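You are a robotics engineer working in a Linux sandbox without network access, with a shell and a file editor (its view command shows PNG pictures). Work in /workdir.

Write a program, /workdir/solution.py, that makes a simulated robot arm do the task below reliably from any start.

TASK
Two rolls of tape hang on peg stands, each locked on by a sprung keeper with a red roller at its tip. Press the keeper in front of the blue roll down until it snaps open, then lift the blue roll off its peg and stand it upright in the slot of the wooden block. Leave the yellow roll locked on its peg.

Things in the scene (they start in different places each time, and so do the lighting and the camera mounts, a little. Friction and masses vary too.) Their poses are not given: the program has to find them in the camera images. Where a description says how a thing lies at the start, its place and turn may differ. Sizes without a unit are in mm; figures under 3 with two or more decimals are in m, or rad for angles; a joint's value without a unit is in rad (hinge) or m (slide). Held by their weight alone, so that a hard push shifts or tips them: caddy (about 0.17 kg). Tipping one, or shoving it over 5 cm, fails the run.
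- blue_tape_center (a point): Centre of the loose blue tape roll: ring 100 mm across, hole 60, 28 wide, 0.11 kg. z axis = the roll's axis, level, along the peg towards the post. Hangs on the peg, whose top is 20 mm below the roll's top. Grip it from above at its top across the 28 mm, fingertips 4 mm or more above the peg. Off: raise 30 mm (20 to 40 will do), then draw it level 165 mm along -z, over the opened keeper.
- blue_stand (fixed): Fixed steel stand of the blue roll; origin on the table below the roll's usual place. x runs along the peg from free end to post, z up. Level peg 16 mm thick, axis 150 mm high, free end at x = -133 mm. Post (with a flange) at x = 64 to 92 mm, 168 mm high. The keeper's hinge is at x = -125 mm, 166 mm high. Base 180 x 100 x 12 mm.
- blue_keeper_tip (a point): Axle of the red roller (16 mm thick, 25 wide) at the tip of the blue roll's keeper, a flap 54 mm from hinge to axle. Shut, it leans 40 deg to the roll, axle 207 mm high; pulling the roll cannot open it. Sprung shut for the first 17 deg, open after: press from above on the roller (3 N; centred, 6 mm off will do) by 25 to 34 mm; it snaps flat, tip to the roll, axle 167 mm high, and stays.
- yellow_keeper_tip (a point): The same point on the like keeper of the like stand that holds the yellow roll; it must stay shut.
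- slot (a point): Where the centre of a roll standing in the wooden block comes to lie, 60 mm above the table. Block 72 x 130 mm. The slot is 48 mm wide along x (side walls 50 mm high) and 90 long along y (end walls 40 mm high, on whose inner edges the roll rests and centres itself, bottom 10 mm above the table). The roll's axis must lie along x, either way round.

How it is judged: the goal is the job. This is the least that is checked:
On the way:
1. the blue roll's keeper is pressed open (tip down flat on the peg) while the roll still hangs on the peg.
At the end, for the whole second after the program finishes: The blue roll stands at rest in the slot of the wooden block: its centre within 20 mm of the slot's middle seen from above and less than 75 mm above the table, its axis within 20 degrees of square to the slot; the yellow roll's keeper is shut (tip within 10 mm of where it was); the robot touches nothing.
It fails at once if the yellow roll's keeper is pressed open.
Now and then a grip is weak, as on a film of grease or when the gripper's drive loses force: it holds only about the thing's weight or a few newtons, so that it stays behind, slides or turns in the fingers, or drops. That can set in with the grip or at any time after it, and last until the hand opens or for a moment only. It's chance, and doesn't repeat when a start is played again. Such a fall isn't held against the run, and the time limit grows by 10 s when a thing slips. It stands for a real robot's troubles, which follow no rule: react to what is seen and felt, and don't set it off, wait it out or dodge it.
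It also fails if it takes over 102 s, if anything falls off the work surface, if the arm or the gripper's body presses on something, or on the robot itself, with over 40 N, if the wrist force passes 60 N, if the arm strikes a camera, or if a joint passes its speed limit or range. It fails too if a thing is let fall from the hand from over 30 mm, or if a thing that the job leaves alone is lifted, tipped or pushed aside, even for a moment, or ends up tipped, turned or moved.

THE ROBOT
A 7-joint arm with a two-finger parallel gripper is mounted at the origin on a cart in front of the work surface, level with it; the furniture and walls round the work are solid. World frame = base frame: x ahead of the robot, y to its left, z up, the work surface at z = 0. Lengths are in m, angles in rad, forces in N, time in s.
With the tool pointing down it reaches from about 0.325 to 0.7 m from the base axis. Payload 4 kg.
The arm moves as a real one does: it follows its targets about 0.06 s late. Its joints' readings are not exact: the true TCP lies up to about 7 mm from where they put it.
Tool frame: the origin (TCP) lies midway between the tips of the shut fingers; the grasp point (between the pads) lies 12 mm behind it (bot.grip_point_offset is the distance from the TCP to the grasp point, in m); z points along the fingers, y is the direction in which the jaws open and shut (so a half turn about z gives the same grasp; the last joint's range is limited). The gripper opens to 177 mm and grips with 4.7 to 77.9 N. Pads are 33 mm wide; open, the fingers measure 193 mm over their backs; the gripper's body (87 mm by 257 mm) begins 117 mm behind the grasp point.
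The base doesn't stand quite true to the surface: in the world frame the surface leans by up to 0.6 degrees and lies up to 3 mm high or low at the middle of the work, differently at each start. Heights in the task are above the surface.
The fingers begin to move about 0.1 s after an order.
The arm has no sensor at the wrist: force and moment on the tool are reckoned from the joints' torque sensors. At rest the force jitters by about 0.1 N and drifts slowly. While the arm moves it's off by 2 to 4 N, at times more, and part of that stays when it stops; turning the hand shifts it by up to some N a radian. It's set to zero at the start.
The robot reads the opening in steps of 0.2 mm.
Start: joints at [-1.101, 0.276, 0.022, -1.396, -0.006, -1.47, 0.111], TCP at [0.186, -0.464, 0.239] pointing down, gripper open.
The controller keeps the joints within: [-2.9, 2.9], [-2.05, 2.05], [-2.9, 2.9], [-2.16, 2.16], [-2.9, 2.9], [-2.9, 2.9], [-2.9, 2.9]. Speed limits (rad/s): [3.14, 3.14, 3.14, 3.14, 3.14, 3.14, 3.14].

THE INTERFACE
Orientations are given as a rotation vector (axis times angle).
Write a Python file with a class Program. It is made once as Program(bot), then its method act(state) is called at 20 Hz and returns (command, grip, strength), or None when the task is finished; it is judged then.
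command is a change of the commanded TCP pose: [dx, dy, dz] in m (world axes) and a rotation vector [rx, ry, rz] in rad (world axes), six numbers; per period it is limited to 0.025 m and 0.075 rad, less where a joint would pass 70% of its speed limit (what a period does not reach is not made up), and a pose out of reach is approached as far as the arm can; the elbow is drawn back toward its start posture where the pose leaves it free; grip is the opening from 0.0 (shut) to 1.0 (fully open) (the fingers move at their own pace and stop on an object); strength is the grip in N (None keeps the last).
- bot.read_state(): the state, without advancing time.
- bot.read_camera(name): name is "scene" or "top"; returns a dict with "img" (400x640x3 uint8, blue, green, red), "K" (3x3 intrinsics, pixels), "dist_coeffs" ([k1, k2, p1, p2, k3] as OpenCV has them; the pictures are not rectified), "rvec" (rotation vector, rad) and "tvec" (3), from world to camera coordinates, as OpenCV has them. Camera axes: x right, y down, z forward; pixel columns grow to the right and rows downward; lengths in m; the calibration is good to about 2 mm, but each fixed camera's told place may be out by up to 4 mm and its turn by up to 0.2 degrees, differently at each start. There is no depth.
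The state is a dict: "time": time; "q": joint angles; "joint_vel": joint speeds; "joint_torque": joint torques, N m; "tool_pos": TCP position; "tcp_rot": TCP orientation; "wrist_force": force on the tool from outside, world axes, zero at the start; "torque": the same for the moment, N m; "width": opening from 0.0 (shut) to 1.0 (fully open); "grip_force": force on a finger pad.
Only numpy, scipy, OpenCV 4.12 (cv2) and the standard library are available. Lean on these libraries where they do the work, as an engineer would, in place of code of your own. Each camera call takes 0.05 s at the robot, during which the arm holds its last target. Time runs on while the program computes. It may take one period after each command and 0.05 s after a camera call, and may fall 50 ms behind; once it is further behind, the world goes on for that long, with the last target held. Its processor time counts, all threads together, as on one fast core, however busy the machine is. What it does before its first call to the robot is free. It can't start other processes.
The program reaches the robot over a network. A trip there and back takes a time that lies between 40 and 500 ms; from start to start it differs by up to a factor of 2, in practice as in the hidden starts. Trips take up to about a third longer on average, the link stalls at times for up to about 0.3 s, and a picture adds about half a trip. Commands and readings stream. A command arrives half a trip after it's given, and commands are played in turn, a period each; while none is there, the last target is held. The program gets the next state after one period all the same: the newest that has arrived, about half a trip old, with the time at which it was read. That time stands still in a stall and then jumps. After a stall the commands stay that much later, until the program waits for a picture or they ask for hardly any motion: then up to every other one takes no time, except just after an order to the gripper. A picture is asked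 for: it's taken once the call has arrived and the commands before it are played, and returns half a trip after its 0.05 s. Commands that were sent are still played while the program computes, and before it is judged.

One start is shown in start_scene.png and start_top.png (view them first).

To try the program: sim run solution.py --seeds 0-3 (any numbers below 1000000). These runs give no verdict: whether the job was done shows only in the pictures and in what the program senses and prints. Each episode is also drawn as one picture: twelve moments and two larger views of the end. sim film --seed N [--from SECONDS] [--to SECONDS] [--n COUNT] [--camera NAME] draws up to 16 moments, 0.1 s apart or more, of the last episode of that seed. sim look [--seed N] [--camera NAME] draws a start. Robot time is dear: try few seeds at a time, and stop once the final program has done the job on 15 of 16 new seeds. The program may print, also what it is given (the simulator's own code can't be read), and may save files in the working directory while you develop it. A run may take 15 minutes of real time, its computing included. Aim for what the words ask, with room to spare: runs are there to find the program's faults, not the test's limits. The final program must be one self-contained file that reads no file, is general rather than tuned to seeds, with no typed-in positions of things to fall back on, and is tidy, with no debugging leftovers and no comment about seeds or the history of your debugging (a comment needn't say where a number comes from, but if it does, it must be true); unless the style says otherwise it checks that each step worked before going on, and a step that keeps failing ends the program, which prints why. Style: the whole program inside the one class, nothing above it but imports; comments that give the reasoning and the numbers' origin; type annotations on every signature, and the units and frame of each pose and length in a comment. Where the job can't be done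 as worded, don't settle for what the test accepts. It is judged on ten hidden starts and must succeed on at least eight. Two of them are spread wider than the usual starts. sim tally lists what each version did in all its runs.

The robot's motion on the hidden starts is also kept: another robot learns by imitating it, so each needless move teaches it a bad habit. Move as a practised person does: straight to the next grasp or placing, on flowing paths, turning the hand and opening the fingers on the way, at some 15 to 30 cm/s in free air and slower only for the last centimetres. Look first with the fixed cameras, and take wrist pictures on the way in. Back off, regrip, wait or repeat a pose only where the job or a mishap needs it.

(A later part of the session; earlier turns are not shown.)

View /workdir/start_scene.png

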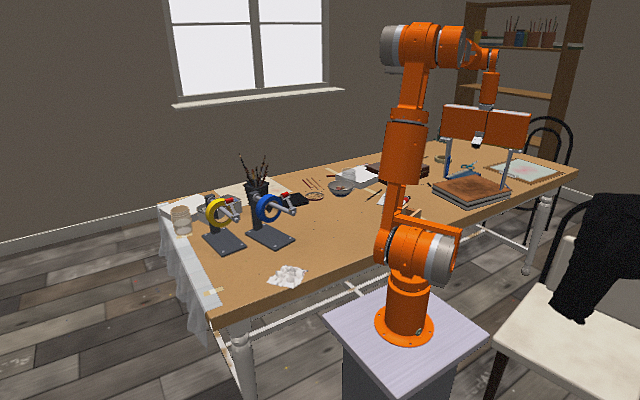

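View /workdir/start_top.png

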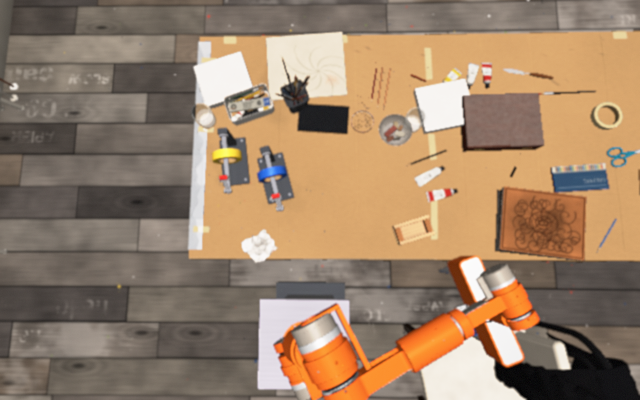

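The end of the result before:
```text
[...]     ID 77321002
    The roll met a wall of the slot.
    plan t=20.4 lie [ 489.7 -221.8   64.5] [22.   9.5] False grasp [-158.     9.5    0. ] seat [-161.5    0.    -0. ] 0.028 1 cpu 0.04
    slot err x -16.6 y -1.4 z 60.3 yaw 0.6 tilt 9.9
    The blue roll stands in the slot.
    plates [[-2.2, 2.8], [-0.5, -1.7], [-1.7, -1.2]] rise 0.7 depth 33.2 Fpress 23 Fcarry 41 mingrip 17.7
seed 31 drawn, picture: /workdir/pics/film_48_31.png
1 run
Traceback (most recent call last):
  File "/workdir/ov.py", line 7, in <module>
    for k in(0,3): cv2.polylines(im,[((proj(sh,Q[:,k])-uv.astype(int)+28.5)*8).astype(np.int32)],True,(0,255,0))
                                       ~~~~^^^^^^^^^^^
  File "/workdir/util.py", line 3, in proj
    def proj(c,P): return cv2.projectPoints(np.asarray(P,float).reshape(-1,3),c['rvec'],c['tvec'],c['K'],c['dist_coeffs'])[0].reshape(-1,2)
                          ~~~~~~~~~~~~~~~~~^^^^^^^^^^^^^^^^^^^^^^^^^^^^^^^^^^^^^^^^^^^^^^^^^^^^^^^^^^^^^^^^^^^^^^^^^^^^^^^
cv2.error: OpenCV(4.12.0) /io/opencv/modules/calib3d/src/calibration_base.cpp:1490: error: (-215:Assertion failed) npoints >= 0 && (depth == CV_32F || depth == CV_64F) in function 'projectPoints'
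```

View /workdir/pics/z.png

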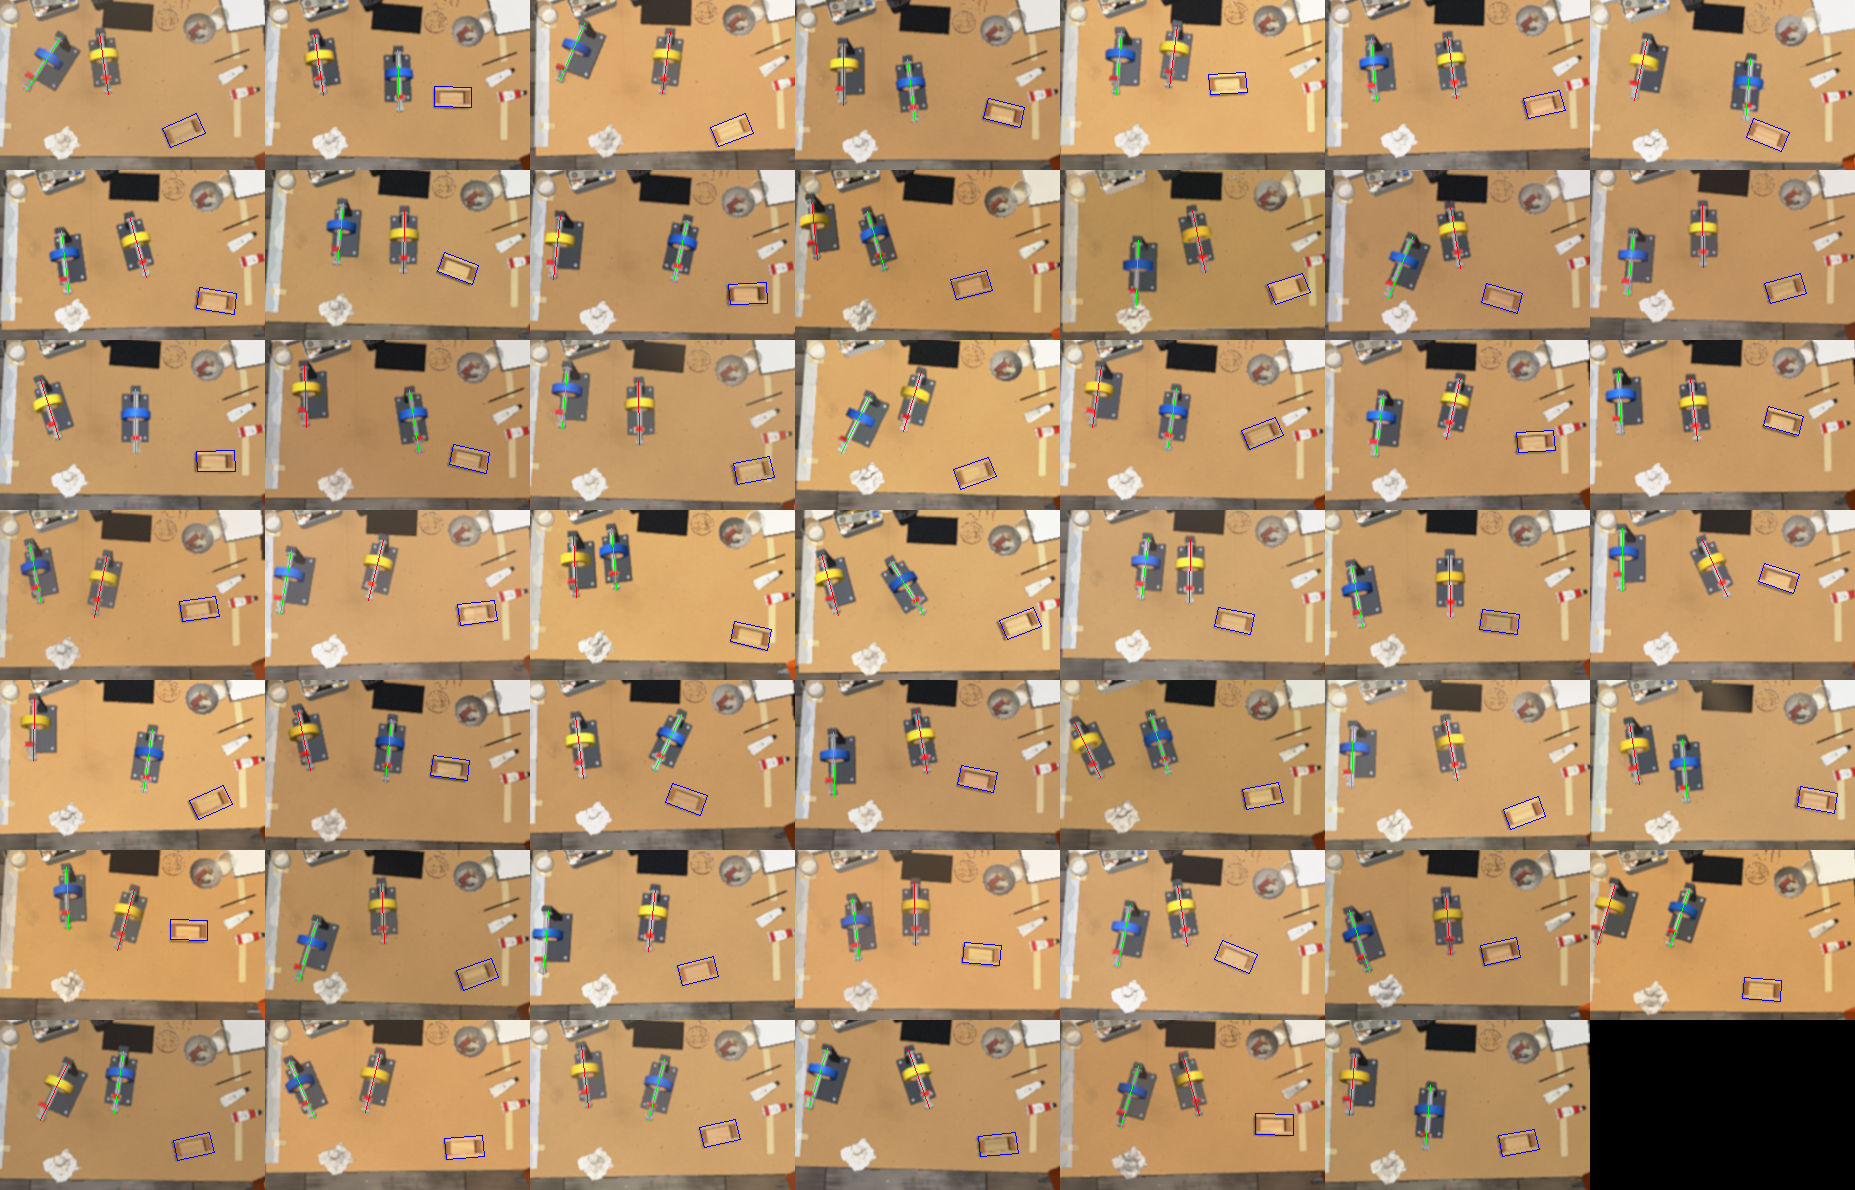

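```bash
cd /workdir && cat -n solution.py | sed -n 1,480p
```

```bash
cd /workdir && cat -n solution.py | sed -n 480,1000p
```

```bash
cd /workdir && ls -t pics | head; cat dev.py; cat fb.py; cat ren.py; cat lg.py; sim tally | tail -40
```

```text
     1	from collections import deque
     2	from collections.abc import Callable, Generator, Iterator, Sequence
     3	from itertools import product
     4	from operator import itemgetter
     5	from typing import Any, NamedTuple
     6	
     7	import cv2
     8	import numpy as np
     9	from scipy.optimize import least_squares
    10	from scipy.spatial.transform import Rotation
    11	
    12	
    13	class Program:
    14	    """Press the blue roll's keeper open, draw the roll off its peg and stand it in the slot.
    15	
    16	    Units: m, rad, N and s throughout, unless a comment says px (pixels).
    17	
    18	    Frames
    19	      arm frame    the world frame as the arm's joint readings have it.
    20	      table frame  the world frame as the top camera sees it, z above the table's surface.
    21	                   Camera and arm are each out by up to about 7 mm, too much for the slot. So
    22	                   the gap between the two frames is measured, in x and y by finding the hand
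    23	                   in the top picture, in z by touching the roller. Everything is planned in
    24	                   the table frame, and only act() turns it into the arm frame.
    25	      stand frame  the task's blue_stand frame: x along the peg towards the post, z up.
    26	      tool frame   origin at the TCP, z along the fingers, y along the jaws' travel.
    27	
    28	    A hand "pose" is [x, y, z, yaw, pitch, roll] of the TCP in the table frame. With all angles
    29	    zero the fingers point down and the jaws travel along x.
    30	    A "lie" of the roll is [x, y, z, yaw, tilt] in the table frame: its centre, then the heading
    31	    of its axis and the axis' angle above level (0 upright, pi/2 flat).
    32	    """
    33	
    34	    Steps = Generator[np.ndarray, None, Any]    # yields the hand pose wanted in each period
    35	    Legs = list[tuple[np.ndarray, float]]       # a path: (hand pose, speed on the way to it in m/s)
    36	    Model = tuple[np.ndarray, np.ndarray]       # a shape: quads (n, 4, 3) and the colour group of each
    37	
    38	    class Plan(NamedTuple):
    39	        """One way to get the roll from where it is into the slot. Poses in the table frame."""
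    40	        over: np.ndarray        # the open hand, backed off from the grasp until clear of the roll
    41	        grasp: np.ndarray
    42	        exits: list             # legs that bring the gripped roll into free air
    43	        seat: np.ndarray        # the hand when it lets go in the slot
    44	        width: float            # of the roll between the jaws, m
    45	        jaws: float             # opening before the grasp and after letting go, m
    46	        centre: np.ndarray      # of the gripped roll, m, tool frame
    47	        axis: np.ndarray        # of the gripped roll, unit vector, tool frame
    48	
    49	    # The robot, from its description.
    50	    PERIOD = 0.05                               # s
    51	    STROKE = 0.177                              # full opening, m
    52	    HOME = np.array([0.186, -0.464, 0.239])     # commanded TCP at the start, m, arm frame
    53	    DOWN = Rotation.from_matrix([[0, 1, 0], [1, 0, 0], [0, 0, -1]])   # the tool at zero angles
    54	    UP = np.array([0.0, 0.0, 1.0])
    55	
    56	    # The things, from the task's description. Heights in m above the table.
    57	    RADIUS, HOLE, WIDTH = 0.050, 0.030, 0.028   # the roll: outer radius, hole's radius, width, m
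    58	    HANG_Z = 0.128          # its centre on the peg: the peg's top at 0.158, less the hole's radius
    59	    SEAT_Z = 0.062          # its centre on the end walls' edges: 0.040 + sqrt(0.050^2 - 0.045^2)
    60	    SHUT = (-0.090, 0.207)  # (x, z) of the shut keeper's axle, m, stand frame
    61	    # The same when open, as measured by touch and in pictures: the keeper snaps against a springy
    62	    # stop 27.5 mm down, about 12 mm short of the described 0.167, and returns there if pushed flat.
    63	    OPEN = (-0.073, 0.1795)
    64	    ROLLER = 0.008          # the roller's radius, m
    65	
    66	    # How the job is done.
    67	    BITE = 0.0135           # fingertips below the roll's rim, m: leaves 6.5 mm to the peg, 4 are asked
    68	    LIFT = 0.0355           # m; over 0.032 the hole clears the open roller, and 0.040 is the most allowed
    69	    ENTRY = 0.068           # m over its seat, the roll's bottom is 30 mm over the slot's side walls
    70	    GRIP = 18.0             # N; ample for 1.1 N of roll, yet the roll slides in a jam before the wrist's limit
    71	    FAST = 0.28             # m/s in free air
    72	    TRIES = 5               # grasps before giving up
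    73	
    74	    # Maps of the table seen from above: (x, y) of the first cell and a cell's size in m, table
    75	    # frame, and (columns, rows). They cover the arm's reach.
    76	    CORNER, CELL, GRID = np.array([-0.1, -0.9]), 0.004, (275, 450)
    77	
    78	    def __init__(self, bot: Any) -> None:
    79	        cv2.setNumThreads(1)    # the processor time of all threads counts
    80	        self.bot = bot
    81	        self.script = self.job()
    82	        self.state: dict = {}
    83	        self.recent: deque = deque(maxlen=50)       # the states of the last 2.5 s
    84	        self.pose = np.r_[self.HOME, 0, 0, 0]       # last pose ordered, table frame
    85	        self.sent = self.pose.copy()                # the same pose in the arm frame
    86	        self.trail: list[np.ndarray] = []           # poses ordered in the last move, table frame
    87	        self.opening = self.STROKE                  # ordered opening, m
    88	        self.sightings: list[tuple[dict, dict]] = []    # top pictures of the hand, each with its state
    89	        self.bearings = np.zeros(0)                 # of the hand at those sightings, rad about the base
    90	        self.gains = np.zeros(0, complex)           # their weights in offset(), m
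    91	        self.rise = 0.0                             # z in the arm frame less z in the table frame, m
    92	        self.ring = self.tube(self.RADIUS, self.HOLE, self.WIDTH, 24)   # the roll, axis along x
    93	
    94	    def act(self, state: dict) -> tuple[np.ndarray, float, float] | None:
    95	        """Run the job up to its next pose, and order the step that leads there."""
    96	        self.state = state
    97	        self.recent.append(state)
    98	        try:
    99	            self.pose = np.array(next(self.script))
   100	        except StopIteration:
   101	            return None
   102	        except RuntimeError as reason:
   103	            print(f"Giving up: {reason}.")
   104	            return None
   105	        target = self.shift(self.pose, -self.offset(self.pose))     # arm frame
   106	        turn = self.rotation(target) * self.rotation(self.sent).inv()
   107	        command = np.r_[target[:3] - self.sent[:3], turn.as_rotvec()]
   108	        self.sent = target
   109	        return command, self.opening / self.STROKE, self.GRIP
   110	
   111	    # ------------------------------------------------------------------------------ the job
   112	
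   113	    def job(self) -> Steps:
   114	        """Look, open the keeper, then grasp and place until a picture shows the roll in the slot."""
   115	        self.pose[3] = self.sent[3] = self.read_pose()[3]
   116	        lie = self.survey(self.look("scene"), self.look("top"))
   117	        plan = self.plan(lie, True, 0.024)
   118	        yield from self.unlock_and_grasp(plan)
   119	        self.heights = self.heights_unlocked
   120	        for attempt in range(self.TRIES):
   121	            if attempt:
   122	                yield from self.grasp(plan, self.route(self.pose, plan.over, plan.jaws))
   123	            trouble = yield from self.deliver(plan)
   124	            if trouble:
   125	                print(f"The roll {trouble}; looking for it.")
   126	            lie, hanging = yield from self.find_roll(plan, trouble)
   127	            if self.in_slot(lie):
   128	                print("The blue roll stands in the slot.")
   129	                return
   130	            plan = self.plan(lie, hanging, 0.036)   # wider jaws, as the roll's place is less sure now
   131	        raise RuntimeError(f"the roll is not in the slot after {self.TRIES} grasps")
   132	
   133	    def unlock_and_grasp(self, plan: Plan) -> Steps:
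   134	        """Press the keeper with the shut fingers, turned as for the grasp, and go on to the roll."""
   135	        # 25 mm above the roller: more than the error left before the hand has been seen there.
   136	        hover = np.r_[self.on_stand(self.SHUT[0] + 0.003, self.SHUT[1] + self.ROLLER + 0.025), plan.grasp[3], 0, 0]
   137	        for _ in range(3):
   138	            self.opening = 0.0
   139	            yield from self.move(self.route(self.pose, hover, 0.0))
   140	            self.sight_hand(self.look("top"))
   141	            felt = yield from self.press(hover)
   142	            if felt or self.keeper_open(self.look("scene")):
   143	                # The jaws part only once they are above the open roller, or they would rub it.
   144	                clear = np.r_[self.pose[:2], plan.over[2], self.pose[3:]]
   145	                yield from self.grasp(plan, [(clear, 0.12), (plan.over, 0.2)], open_after=0.2)
   146	                # The picture is taken while the jaws close, which must be waited for anyway.
   147	                if self.keeper_open(self.look("scene")):
   148	                    return
   149	                yield from self.let_go(plan)
   150	            print("The keeper is still shut.")
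   151	            yield from self.move([(np.r_[self.pose[:2], hover[2], self.pose[3:]], 0.12)])
   152	        raise RuntimeError("the keeper stays shut after three presses")
   153	
   154	    def press(self, hover: np.ndarray) -> Steps:
   155	        """Push the roller down from `hover` (a pose). Returns whether the fingers felt it.
   156	
   157	        The first touch gives the stand's height. Readings come about 0.6 s late, so at 50 mm/s
   158	        the news arrives before the stroke ends. The stroke is 38 mm: the keeper's stop and the arm
   159	        both yield, which makes it about 33 mm at the roller, as flat as the allowed 25 to 34 mm go.
   160	        """
   161	        top = self.SHUT[1] + self.ROLLER                        # of the shut roller, m, table frame
   162	        floor = top - 0.038                                     # end of the stroke, m, table frame
   163	        speed, felt, free = 0.0, False, np.inf                  # free: last height read without touch, m, arm frame
   164	        for _ in range(80):
   165	            height = self.state["tool_pos"][2]                  # m, arm frame
   166	            # The pads sense the keeper's 3 N cleanly; the wrist force is noisier but needs no pad.
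   167	            push = self.state["wrist_force"][2] - self.usual_force()[2]
   168	            if not felt and height < top + 0.015 and (self.state["grip_force"] > 0.2 or push > 4):
   169	                felt = True
   170	                # A touch far too low is the stop, after a stalled link has hidden the first one.
   171	                if free > top - 0.012:
   172	                    # The touch came between two readings; within that span trust the nominal height.
   173	                    slack = min(0.001, (free - height) / 2)
   174	                    self.rise = float(np.clip(top, height + slack, free - slack)) - top
   175	                    self.calibrate()
   176	            free = height
   177	            left = max(self.pose[2] - floor, 0.0)
   178	            if left < 1e-4 and (felt or height < floor + self.rise + 0.003):
   179	                break
   180	            speed = min(speed + 0.02, 0.05, np.sqrt(0.6 * left))    # brakes at 0.3 m/s^2
   181	            z = self.pose[2] - min(speed * self.PERIOD, left)
   182	            # The fingers are only 16 mm thick, so they follow the roller as it swings to the roll.
   183	            along = np.interp(z, [floor + 0.01, top], [self.OPEN[0] - 0.002, self.SHUT[0] + 0.003])
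   184	            xy = self.pose[:2] + 0.25 * (self.on_stand(along, z)[:2] - self.pose[:2])
   185	            yield np.r_[xy, z, hover[3:]]
   186	        return felt
   187	
   188	    def grasp(self, plan: Plan, approach: Legs, open_after: float = 0.0) -> Steps:
   189	        """Follow `approach` to plan.over, opening `open_after` s into it, then go in and close."""
   190	        if (yield from self.move(approach + [(plan.grasp, 0.08)], guard=True, jaws=(open_after, plan.jaws))):
   191	            return      # something is in the way; the jaws stay open, which deliver() notices
   192	        self.opening = 0.0
   193	        yield from self.hold(5)     # 0.1 s until the fingers stir, 0.15 s to travel
   194	
   195	    def deliver(self, plan: Plan) -> Steps:
   196	        """Carry the roll to the slot and let go. Returns what went wrong, or "" if nothing did."""
   197	        if not (yield from self.gripped(plan)):
   198	            yield from self.let_go(plan)
   199	            return "was not gripped"
   200	        seat = plan.seat
   201	        legs = plan.exits + self.route(plan.exits[-1][0], self.shift(seat, self.ENTRY * self.UP), plan.width, plan)
   202	        if plan.width > self.WIDTH:
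   203	            # Held by its rim the roll may sit askew, but the slanted hand leaves it in view.
   204	            trouble = yield from self.move(legs, guard=True, loaded=True)
   205	            if trouble:
   206	                return (yield from self.abandon(plan, trouble))
   207	            seat, legs = self.shift(seat, self.aim_error(plan)), []
   208	        for _ in range(3):
   209	            above = self.shift(seat, self.ENTRY * self.UP)
   210	            legs += [(above, 0.1), (self.shift(seat, 0.045 * self.UP), 0.1), (seat, 0.05)]
   211	            trouble = yield from self.move(legs, guard=True, loaded=True, settle=True)
   212	            short = self.state["tool_pos"] + self.offset(seat) - seat[:3]   # of the seat, m, table frame
   213	            at_slot = trouble == "blocked" and np.linalg.norm(short[:2]) < 0.02
   214	            # The side walls stop the roll 35 mm short. Contact much later than that is its seat.
   215	            if not trouble or (at_slot and short[2] < 0.02):
   216	                yield from self.let_go(plan)
   217	                return ""
   218	            if not at_slot:
   219	                return (yield from self.abandon(plan, trouble))
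   220	            print("The roll met a wall of the slot.")
   221	            seat, legs = (yield from self.aim_again(plan, seat)), []
   222	        raise RuntimeError("the roll keeps landing on the slot's walls")
   223	
   224	    def aim_again(self, plan: Plan, seat: np.ndarray) -> Steps:
   225	        """Lift the roll off the wall that it has just met. Returns a better `seat` (a pose)."""
< truncated lines 226-289 >
... camera without any swing.
   290	        slot, home = (np.arctan2(place[1], place[0]) for place in (self.block, self.HOME))
   291	        past = max(slot - 0.6, min(home, slot - 0.35))
   292	        views = [past if trouble else slot - 0.35, slot + 0.9, past]    # bearings of the hand, rad about the base
   293	        if trouble and self.hangs(self.read_pose() - np.r_[(self.RADIUS - self.BITE) * self.UP, 0, 0, 0]):
   294	            views.insert(0, None)
   295	        for bearing in views:
   296	            if bearing is None and self.opening > 0:
   297	                yield from self.move(legs)
   298	                legs = []
   299	            elif bearing is not None:
   300	                start = legs[-1][0] if legs else self.pose
   301	                reach = np.clip(np.linalg.norm(start[:2]), 0.42, 0.6)   # m from the base axis
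   302	                yaw = start[3] + bearing - np.arctan2(start[1], start[0])
   303	                view = np.array([reach * np.cos(bearing), reach * np.sin(bearing), 0.2 if bearing < slot else 0.28, yaw, 0, 0])
   304	                yield from self.move(legs + self.route(start, view, self.opening))
   305	                legs = []
   306	            for _ in range(4):
   307	                top = self.look("top")
   308	                lie = None if bearing is None else self.roll_in_slot(top)
   309	                if lie is not None:
   310	                    return lie, False
   311	                scene, later = self.look("scene"), self.look("top")
   312	                # A dropped roll may still be rolling: then most of its blue pixels have changed.
   313	                before, after = self.colour_mask(top, "blue"), self.colour_mask(later, "blue")
   314	                if cv2.erode((before != after).astype(np.uint8), np.ones((2, 2))).sum() < 10:
   315	                    break
   316	            lie, hanging, seen = self.locate(later, scene)
   317	            if (hanging and seen[1] > 0.4) if bearing is None else seen[0] > 0.5:
   318	                return lie, hanging
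   319	        raise RuntimeError("the blue roll is nowhere in view within the arm's reach")
   320	
   321	    def in_slot(self, lie: np.ndarray) -> bool:
   322	        """Whether a roll with this lie stands in the slot; the walls leave it 10 mm and 13 deg of play."""
   323	        return bool(np.linalg.norm(lie[:2] - self.block[:2]) < 0.017 and lie[2] < 0.075
   324	                    and abs(self.attitude(lie).apply([1, 0, 0]) @ self.slot_axis()) > np.cos(np.radians(17)))
   325	
   326	    # ------------------------------------------------------------------------------ choosing a grasp
   327	
   328	    def plan(self, lie: np.ndarray, hanging: bool, spare: float) -> Plan:
   329	        """The grasp and placing that keep clear of things and joint limits with the least motion.
   330	
   331	        The jaws are to open `spare` m wider than the roll.
   332	        """
   333	        across, axis = self.slot_axis(), self.attitude(lie).apply([1, 0, 0])
   334	        crown = lie[2] + self.RADIUS * np.cos(lie[4]) + self.WIDTH / 2 * abs(np.sin(lie[4]))    # the roll's top, m
   335	        options = []
   336	        for (tool, tip, width, cost), flip, way_round in product(self.grasps(lie), (0, np.pi), (1, -1)):
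   337	            tool = tool * Rotation.from_rotvec(flip * self.UP)
   338	            grasp, fingers = self.as_pose(tip, tool), tool.apply(self.UP)
   339	            # Back off along the fingers until the lowest corner of their tips is 25 mm above the roll.
   340	            over = self.shift(grasp, fingers * (crown + 0.025 + 0.0165 * np.hypot(*fingers[:2]) - tip[2]) / fingers[2])
   341	            # The roll's axis along the slot's x, and the fingers as near to straight down as that allows.
   342	            centre, held_axis = tool.inv().apply([lie[:3] - tip, axis])
   343	            placed = Rotation.align_vectors([way_round * across, -self.UP], [held_axis, self.UP], [np.inf, 1])[0]
   344	            # The roll's height over its seat at letting go, m. The table's lean makes the seat's height
   345	            # unsure by about 3 mm; fingers at the rim's sides need 12 mm to stay above the block's walls.
   346	            drop = 0.003 if width == self.WIDTH else 0.012
   347	            seat = self.as_pose(np.r_[self.block[:2], self.SEAT_Z + drop] - placed.apply(centre), placed)
   348	            option = self.Plan(over, grasp, self.ways_out(grasp, lie, hanging)[0], seat, width, width + spare, centre, held_axis)
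   349	            options.append((cost + self.effort(option), option))
   350	        # Room is slow to work out, so go from the easiest option on until none can beat the best. Each
   351	        # mm that is lacking of 3 mm costs like 10 rad of motion, and an option over 60 is refused.
   352	        best, lowest = None, 60.0
   353	        for cost, option in sorted(options, key=itemgetter(0)):
   354	            if cost >= lowest:
   355	                break
   356	            poses = [*np.linspace(option.grasp, option.over, 3), option.seat, self.shift(option.seat, self.ENTRY * self.UP)]
   357	            room = min(self.hand_room(pose, option.width, option.jaws) for pose in poses)
   358	            cost += 1e4 * max(0.003 - room, 0) + sum(self.clutter_under(pose, option.jaws) for pose in (option.grasp, option.seat))
   359	            for exits in self.ways_out(option.grasp, lie, hanging):
   360	                variant = option._replace(exits=exits)
   361	                total = cost + 0.5 * (len(exits) - 1)
   362	                if total < lowest and not hanging:
   363	                    total += self.effort(variant) - self.effort(option)
   364	                    total += 1e4 * max(0.005 - self.exit_room(variant, lie), 0) if total < lowest else 0
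   365	                if total < lowest:
   366	                    best, lowest = variant, total
   367	        if best is None:
   368	            raise RuntimeError(f"no clear grasp within reach of the roll at {np.round(lie[:3], 3).tolist()} m")
   369	        return best
   370	
   371	    def effort(self, plan: Plan) -> float:
   372	        """The turning of joints and hand that a plan takes, in rad, plus 200 for each rad beyond a safe range."""
   373	        stops = [self.pose, plan.over, plan.grasp, plan.exits[-1][0], self.shift(plan.seat, self.ENTRY * self.UP), plan.seat]
   374	        path = np.linspace(stops[:-1], stops[1:], 12, axis=1).reshape(-1, 6)
   375	        angles, breach = self.joints(path)
   376	        return float(np.abs(np.diff(np.c_[angles, path[:, 3:]], axis=0)).sum() + 200 * breach)
   377	
   378	    def grasps(self, lie: np.ndarray) -> Iterator[tuple[Rotation, np.ndarray, float, float]]:
   379	        """Ways to take the roll: (tool's rotation, TCP in m in the table frame, width held in m, cost)."""
   380	        axis, level, upward = self.attitude(lie).as_matrix().T
   381	        if abs(lie[4]) < 0.8:
   382	            # Upright or leaning: pinch the ring at its top, or further round if the top is hemmed in.
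   383	            for slant in (0, 0.4, -0.4, 0.8, -0.8):
   384	                outward = np.cos(slant) * upward + np.sin(slant) * level
   385	                tool = Rotation.from_matrix(np.c_[np.cross(axis, -outward), axis, -outward])
   386	                yield tool, lie[:3] + (self.RADIUS - self.BITE) * outward, self.WIDTH, 10 * abs(slant)
   387	        if abs(lie[4]) > 0.5:
   388	            # Flat: span the rim with a slanted hand. Swung to the opposite slant, that stands it up.
   389	            axis = axis * np.sign(axis[2])
   390	            for slant, heading in product(np.radians([45, 32, 58]), np.radians(np.arange(0, 360, 20))):
   391	                ahead = np.cos(heading) * upward + np.sin(heading) * level
   392	                fingers, jaw = np.sin(slant) * ahead - np.cos(slant) * axis, np.cross(axis, ahead)
   393	                # The low corner of each 33 mm pad comes to the rim's widest point, 6 mm above its lower edge.
   394	                tip = lie[:3] + 0.0165 * (np.cos(slant) * ahead + np.sin(slant) * axis) + (0.006 - self.WIDTH / 2) * axis
   395	                if fingers[2] < -0.4:
   396	                    tool = Rotation.from_matrix(np.c_[np.cross(jaw, fingers), jaw, fingers])
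   397	                    yield tool, tip, 2 * self.RADIUS, 3 + 4 * abs(slant - np.pi / 4) + 10 * abs(jaw[2])
   398	
   399	    def ways_out(self, grasp: np.ndarray, lie: np.ndarray, hanging: bool) -> list[Legs]:
   400	        """Paths that may take the roll from `grasp` (a pose) into free air, the plainest first."""
   401	        if hanging:
   402	            lifted = self.shift(grasp, (self.HANG_Z + self.LIFT - lie[2]) * self.UP)
   403	            # 0.165 m is what the task asks; 7 mm more make up for the rounded corner into the carry.
   404	            off = self.shift(lifted, np.r_[self.on_stand(-0.172, 0)[:2] - lie[:2], 0])
   405	            return [[(lifted, 0.09), (off, 0.18)]]
   406	        # Straight up, or just over a stand's 12 mm base and sideways from under its peg.
   407	        raised = self.shift(grasp, 0.018 * self.UP)
   408	        return [[(self.shift(grasp, 0.07 * self.UP), 0.12)]] + [
   409	            [(raised, 0.08), (self.shift(raised, 0.11 * np.array([np.cos(heading), np.sin(heading), 0])), 0.12)]
   410	            for heading in np.arange(8) * np.pi / 4]
   411	
   412	    def exit_room(self, plan: Plan, lie: np.ndarray) -> float:
   413	        """Least gap in m to hand or roll on the way out and 0.12 m on upward, as the carry may begin with a climb."""
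   414	        first, last = (plan.exits[i][0][:3] - plan.grasp[:3] for i in (0, -1))
   415	        shifts = np.r_[np.linspace(first / 2, last, 4), np.linspace(last + 0.04 * self.UP, last + 0.12 * self.UP, 3)]
   416	        return min(min(self.hand_room(self.shift(plan.grasp, by), plan.width, plan.width), self.roll_room(lie + np.r_[by, 0, 0]))
   417	                   for by in shifts)
   418	
   419	    def hand_room(self, pose: np.ndarray, width: float, jaws: float) -> float:
   420	        """Least gap in m between the stands or block and the hand at `pose`, closing from `jaws` to `width` m."""
   421	        near = self.solid[np.linalg.norm(self.solid - pose[:3], axis=1) < 0.35]
   422	        points = (near - pose[:3]) @ self.rotation(pose).as_matrix()     # tool frame
   423	        points[:, :2] = np.abs(points[:, :2])
   424	        # Boxes (low corner, high corner) in m, tool frame, x and y folded: a finger, the body, the
   425	        # bracket on the body's side, the wrist's shaft. Sizes from the description and from pictures.
   426	        boxes = (((0, width / 2, -0.129), (0.0165, jaws / 2 + 0.008, 0)), ((0, 0, -0.245), (0.03, 0.129, -0.129)),
   427	                 ((0, 0, -0.18), (0.06, 0.02, -0.129)), ((0, 0, -0.33), (0.035, 0.035, -0.245)))
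   428	        return float(min(np.maximum(low - points, points - high).max(axis=1).min(initial=1.0) for low, high in boxes))
   429	
   430	    def roll_room(self, lie: np.ndarray) -> float:
   431	        """Least gap in m between a roll with this lie and the parts of the stands above their bases."""
   432	        points = (self.solid[self.solid[:, 2] > 0.06] - lie[:3]) @ self.attitude(lie).as_matrix()
   433	        return float(np.maximum(np.abs(points[:, 0]) - self.WIDTH / 2, np.hypot(points[:, 1], points[:, 2]) - self.RADIUS).min())
   434	
   435	    def clutter_under(self, pose: np.ndarray, jaws: float) -> float:
   436	        """A cost for bringing the hand, `jaws` m open, low over unknown things: their heights aren't seen."""
   437	        points = self.rotation(pose).apply(self.hand_points(jaws)) + pose[:3]
   438	        columns, rows = self.cell(points[:, :2]).T
   439	        return float(self.clutter[rows, columns] @ np.interp(points[:, 2], [0.02, 0.06, 0.16], [2.0, 0.4, 0.0]))
   440	
   441	    def joints(self, poses: np.ndarray) -> tuple[np.ndarray, float]:
   442	        """Angles of joints 1, 2, 4, 5 and 6 for `poses`, elbow up, and by how much they breach safe ranges, rad."""
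   443	        # Fitted to the joint readings, m: shoulder's height, upper arm, forearm, wrist to TCP, wrist's side offset.
   444	        shoulder, upper, fore, hand, offset = 0.2339, 0.4486, 0.3753, 0.3888, 0.053
   445	        tool = self.rotation(poses)
   446	        wrist = poses[:, :3] - hand * tool.apply(self.UP) - shoulder * self.UP      # m from the shoulder
   447	        out = np.sqrt(np.maximum((wrist[:, :2] ** 2).sum(axis=1) - offset ** 2, 1e-4))
   448	        span = np.hypot(out, wrist[:, 2])
   449	        base = np.arctan2(wrist[:, 1], wrist[:, 0]) + np.arctan2(offset, out)
   450	        elbow = np.arccos(np.clip((span ** 2 - upper ** 2 - fore ** 2) / (2 * upper * fore), -1, 1))
   451	        lean = np.arctan2(out, wrist[:, 2]) - np.arctan2(fore * np.sin(elbow), upper + fore * np.cos(elbow))
   452	        forearm = Rotation.from_euler("ZY", np.c_[base, lean + elbow])
   453	        rest = (forearm.inv() * tool * Rotation.from_rotvec(np.pi * self.UP)).as_matrix()
   454	        twist, bend = np.arctan2(rest[:, 1, 2], rest[:, 0, 2]), np.arccos(np.clip(rest[:, 2, 2], -1, 1))
   455	        spin = np.arctan2(rest[:, 2, 1], -rest[:, 2, 0])
   456	        # Stay off the joints' ends, the straight elbow, the straight wrist and the robot's own base.
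   457	        breaches = (elbow - 2.13, 0.3 - elbow, 0.45 - bend, bend - 2.5, np.abs(twist) - 1.7, np.abs(spin) - 2.7, 5 * (0.27 - out))
   458	        return np.c_[base, lean, elbow, twist, bend], float(np.max(breaches, axis=1).clip(0).sum())
   459	
   460	    # ------------------------------------------------------------------------------ moving
   461	
   462	    def rotation(self, pose: np.ndarray) -> Rotation:
   463	        """The tool's rotation in a pose, or in each of several."""
   464	        return Rotation.from_euler("ZYX", pose[..., 3:]) * self.DOWN
   465	
   466	    def as_pose(self, tip: np.ndarray, tool: Rotation) -> np.ndarray:
   467	        """The pose of TCP `tip` (m) and rotation `tool`, its yaw wound as the last joint can reach it."""
   468	        angles = (tool * self.DOWN.inv()).as_euler("ZYX")
   469	        middle = np.arctan2(tip[1], tip[0]) - 1.46      # the yaw at which that joint reads zero
   470	        angles[0] = middle + (angles[0] - middle + np.pi) % (2 * np.pi) - np.pi
   471	        return np.r_[tip, angles]
   472	
   473	    def read_pose(self) -> np.ndarray:
   474	        """The pose that the arm last reported, arm frame."""
   475	        return self.as_pose(self.state["tool_pos"], Rotation.from_rotvec(self.state["tcp_rot"]))
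   476	
   477	    @staticmethod
   478	    def shift(pose: np.ndarray, by: np.ndarray) -> np.ndarray:
   479	        """`pose` moved `by` (m, world axes) without turning."""
   480	        return pose + np.r_[by, 0, 0, 0]
```

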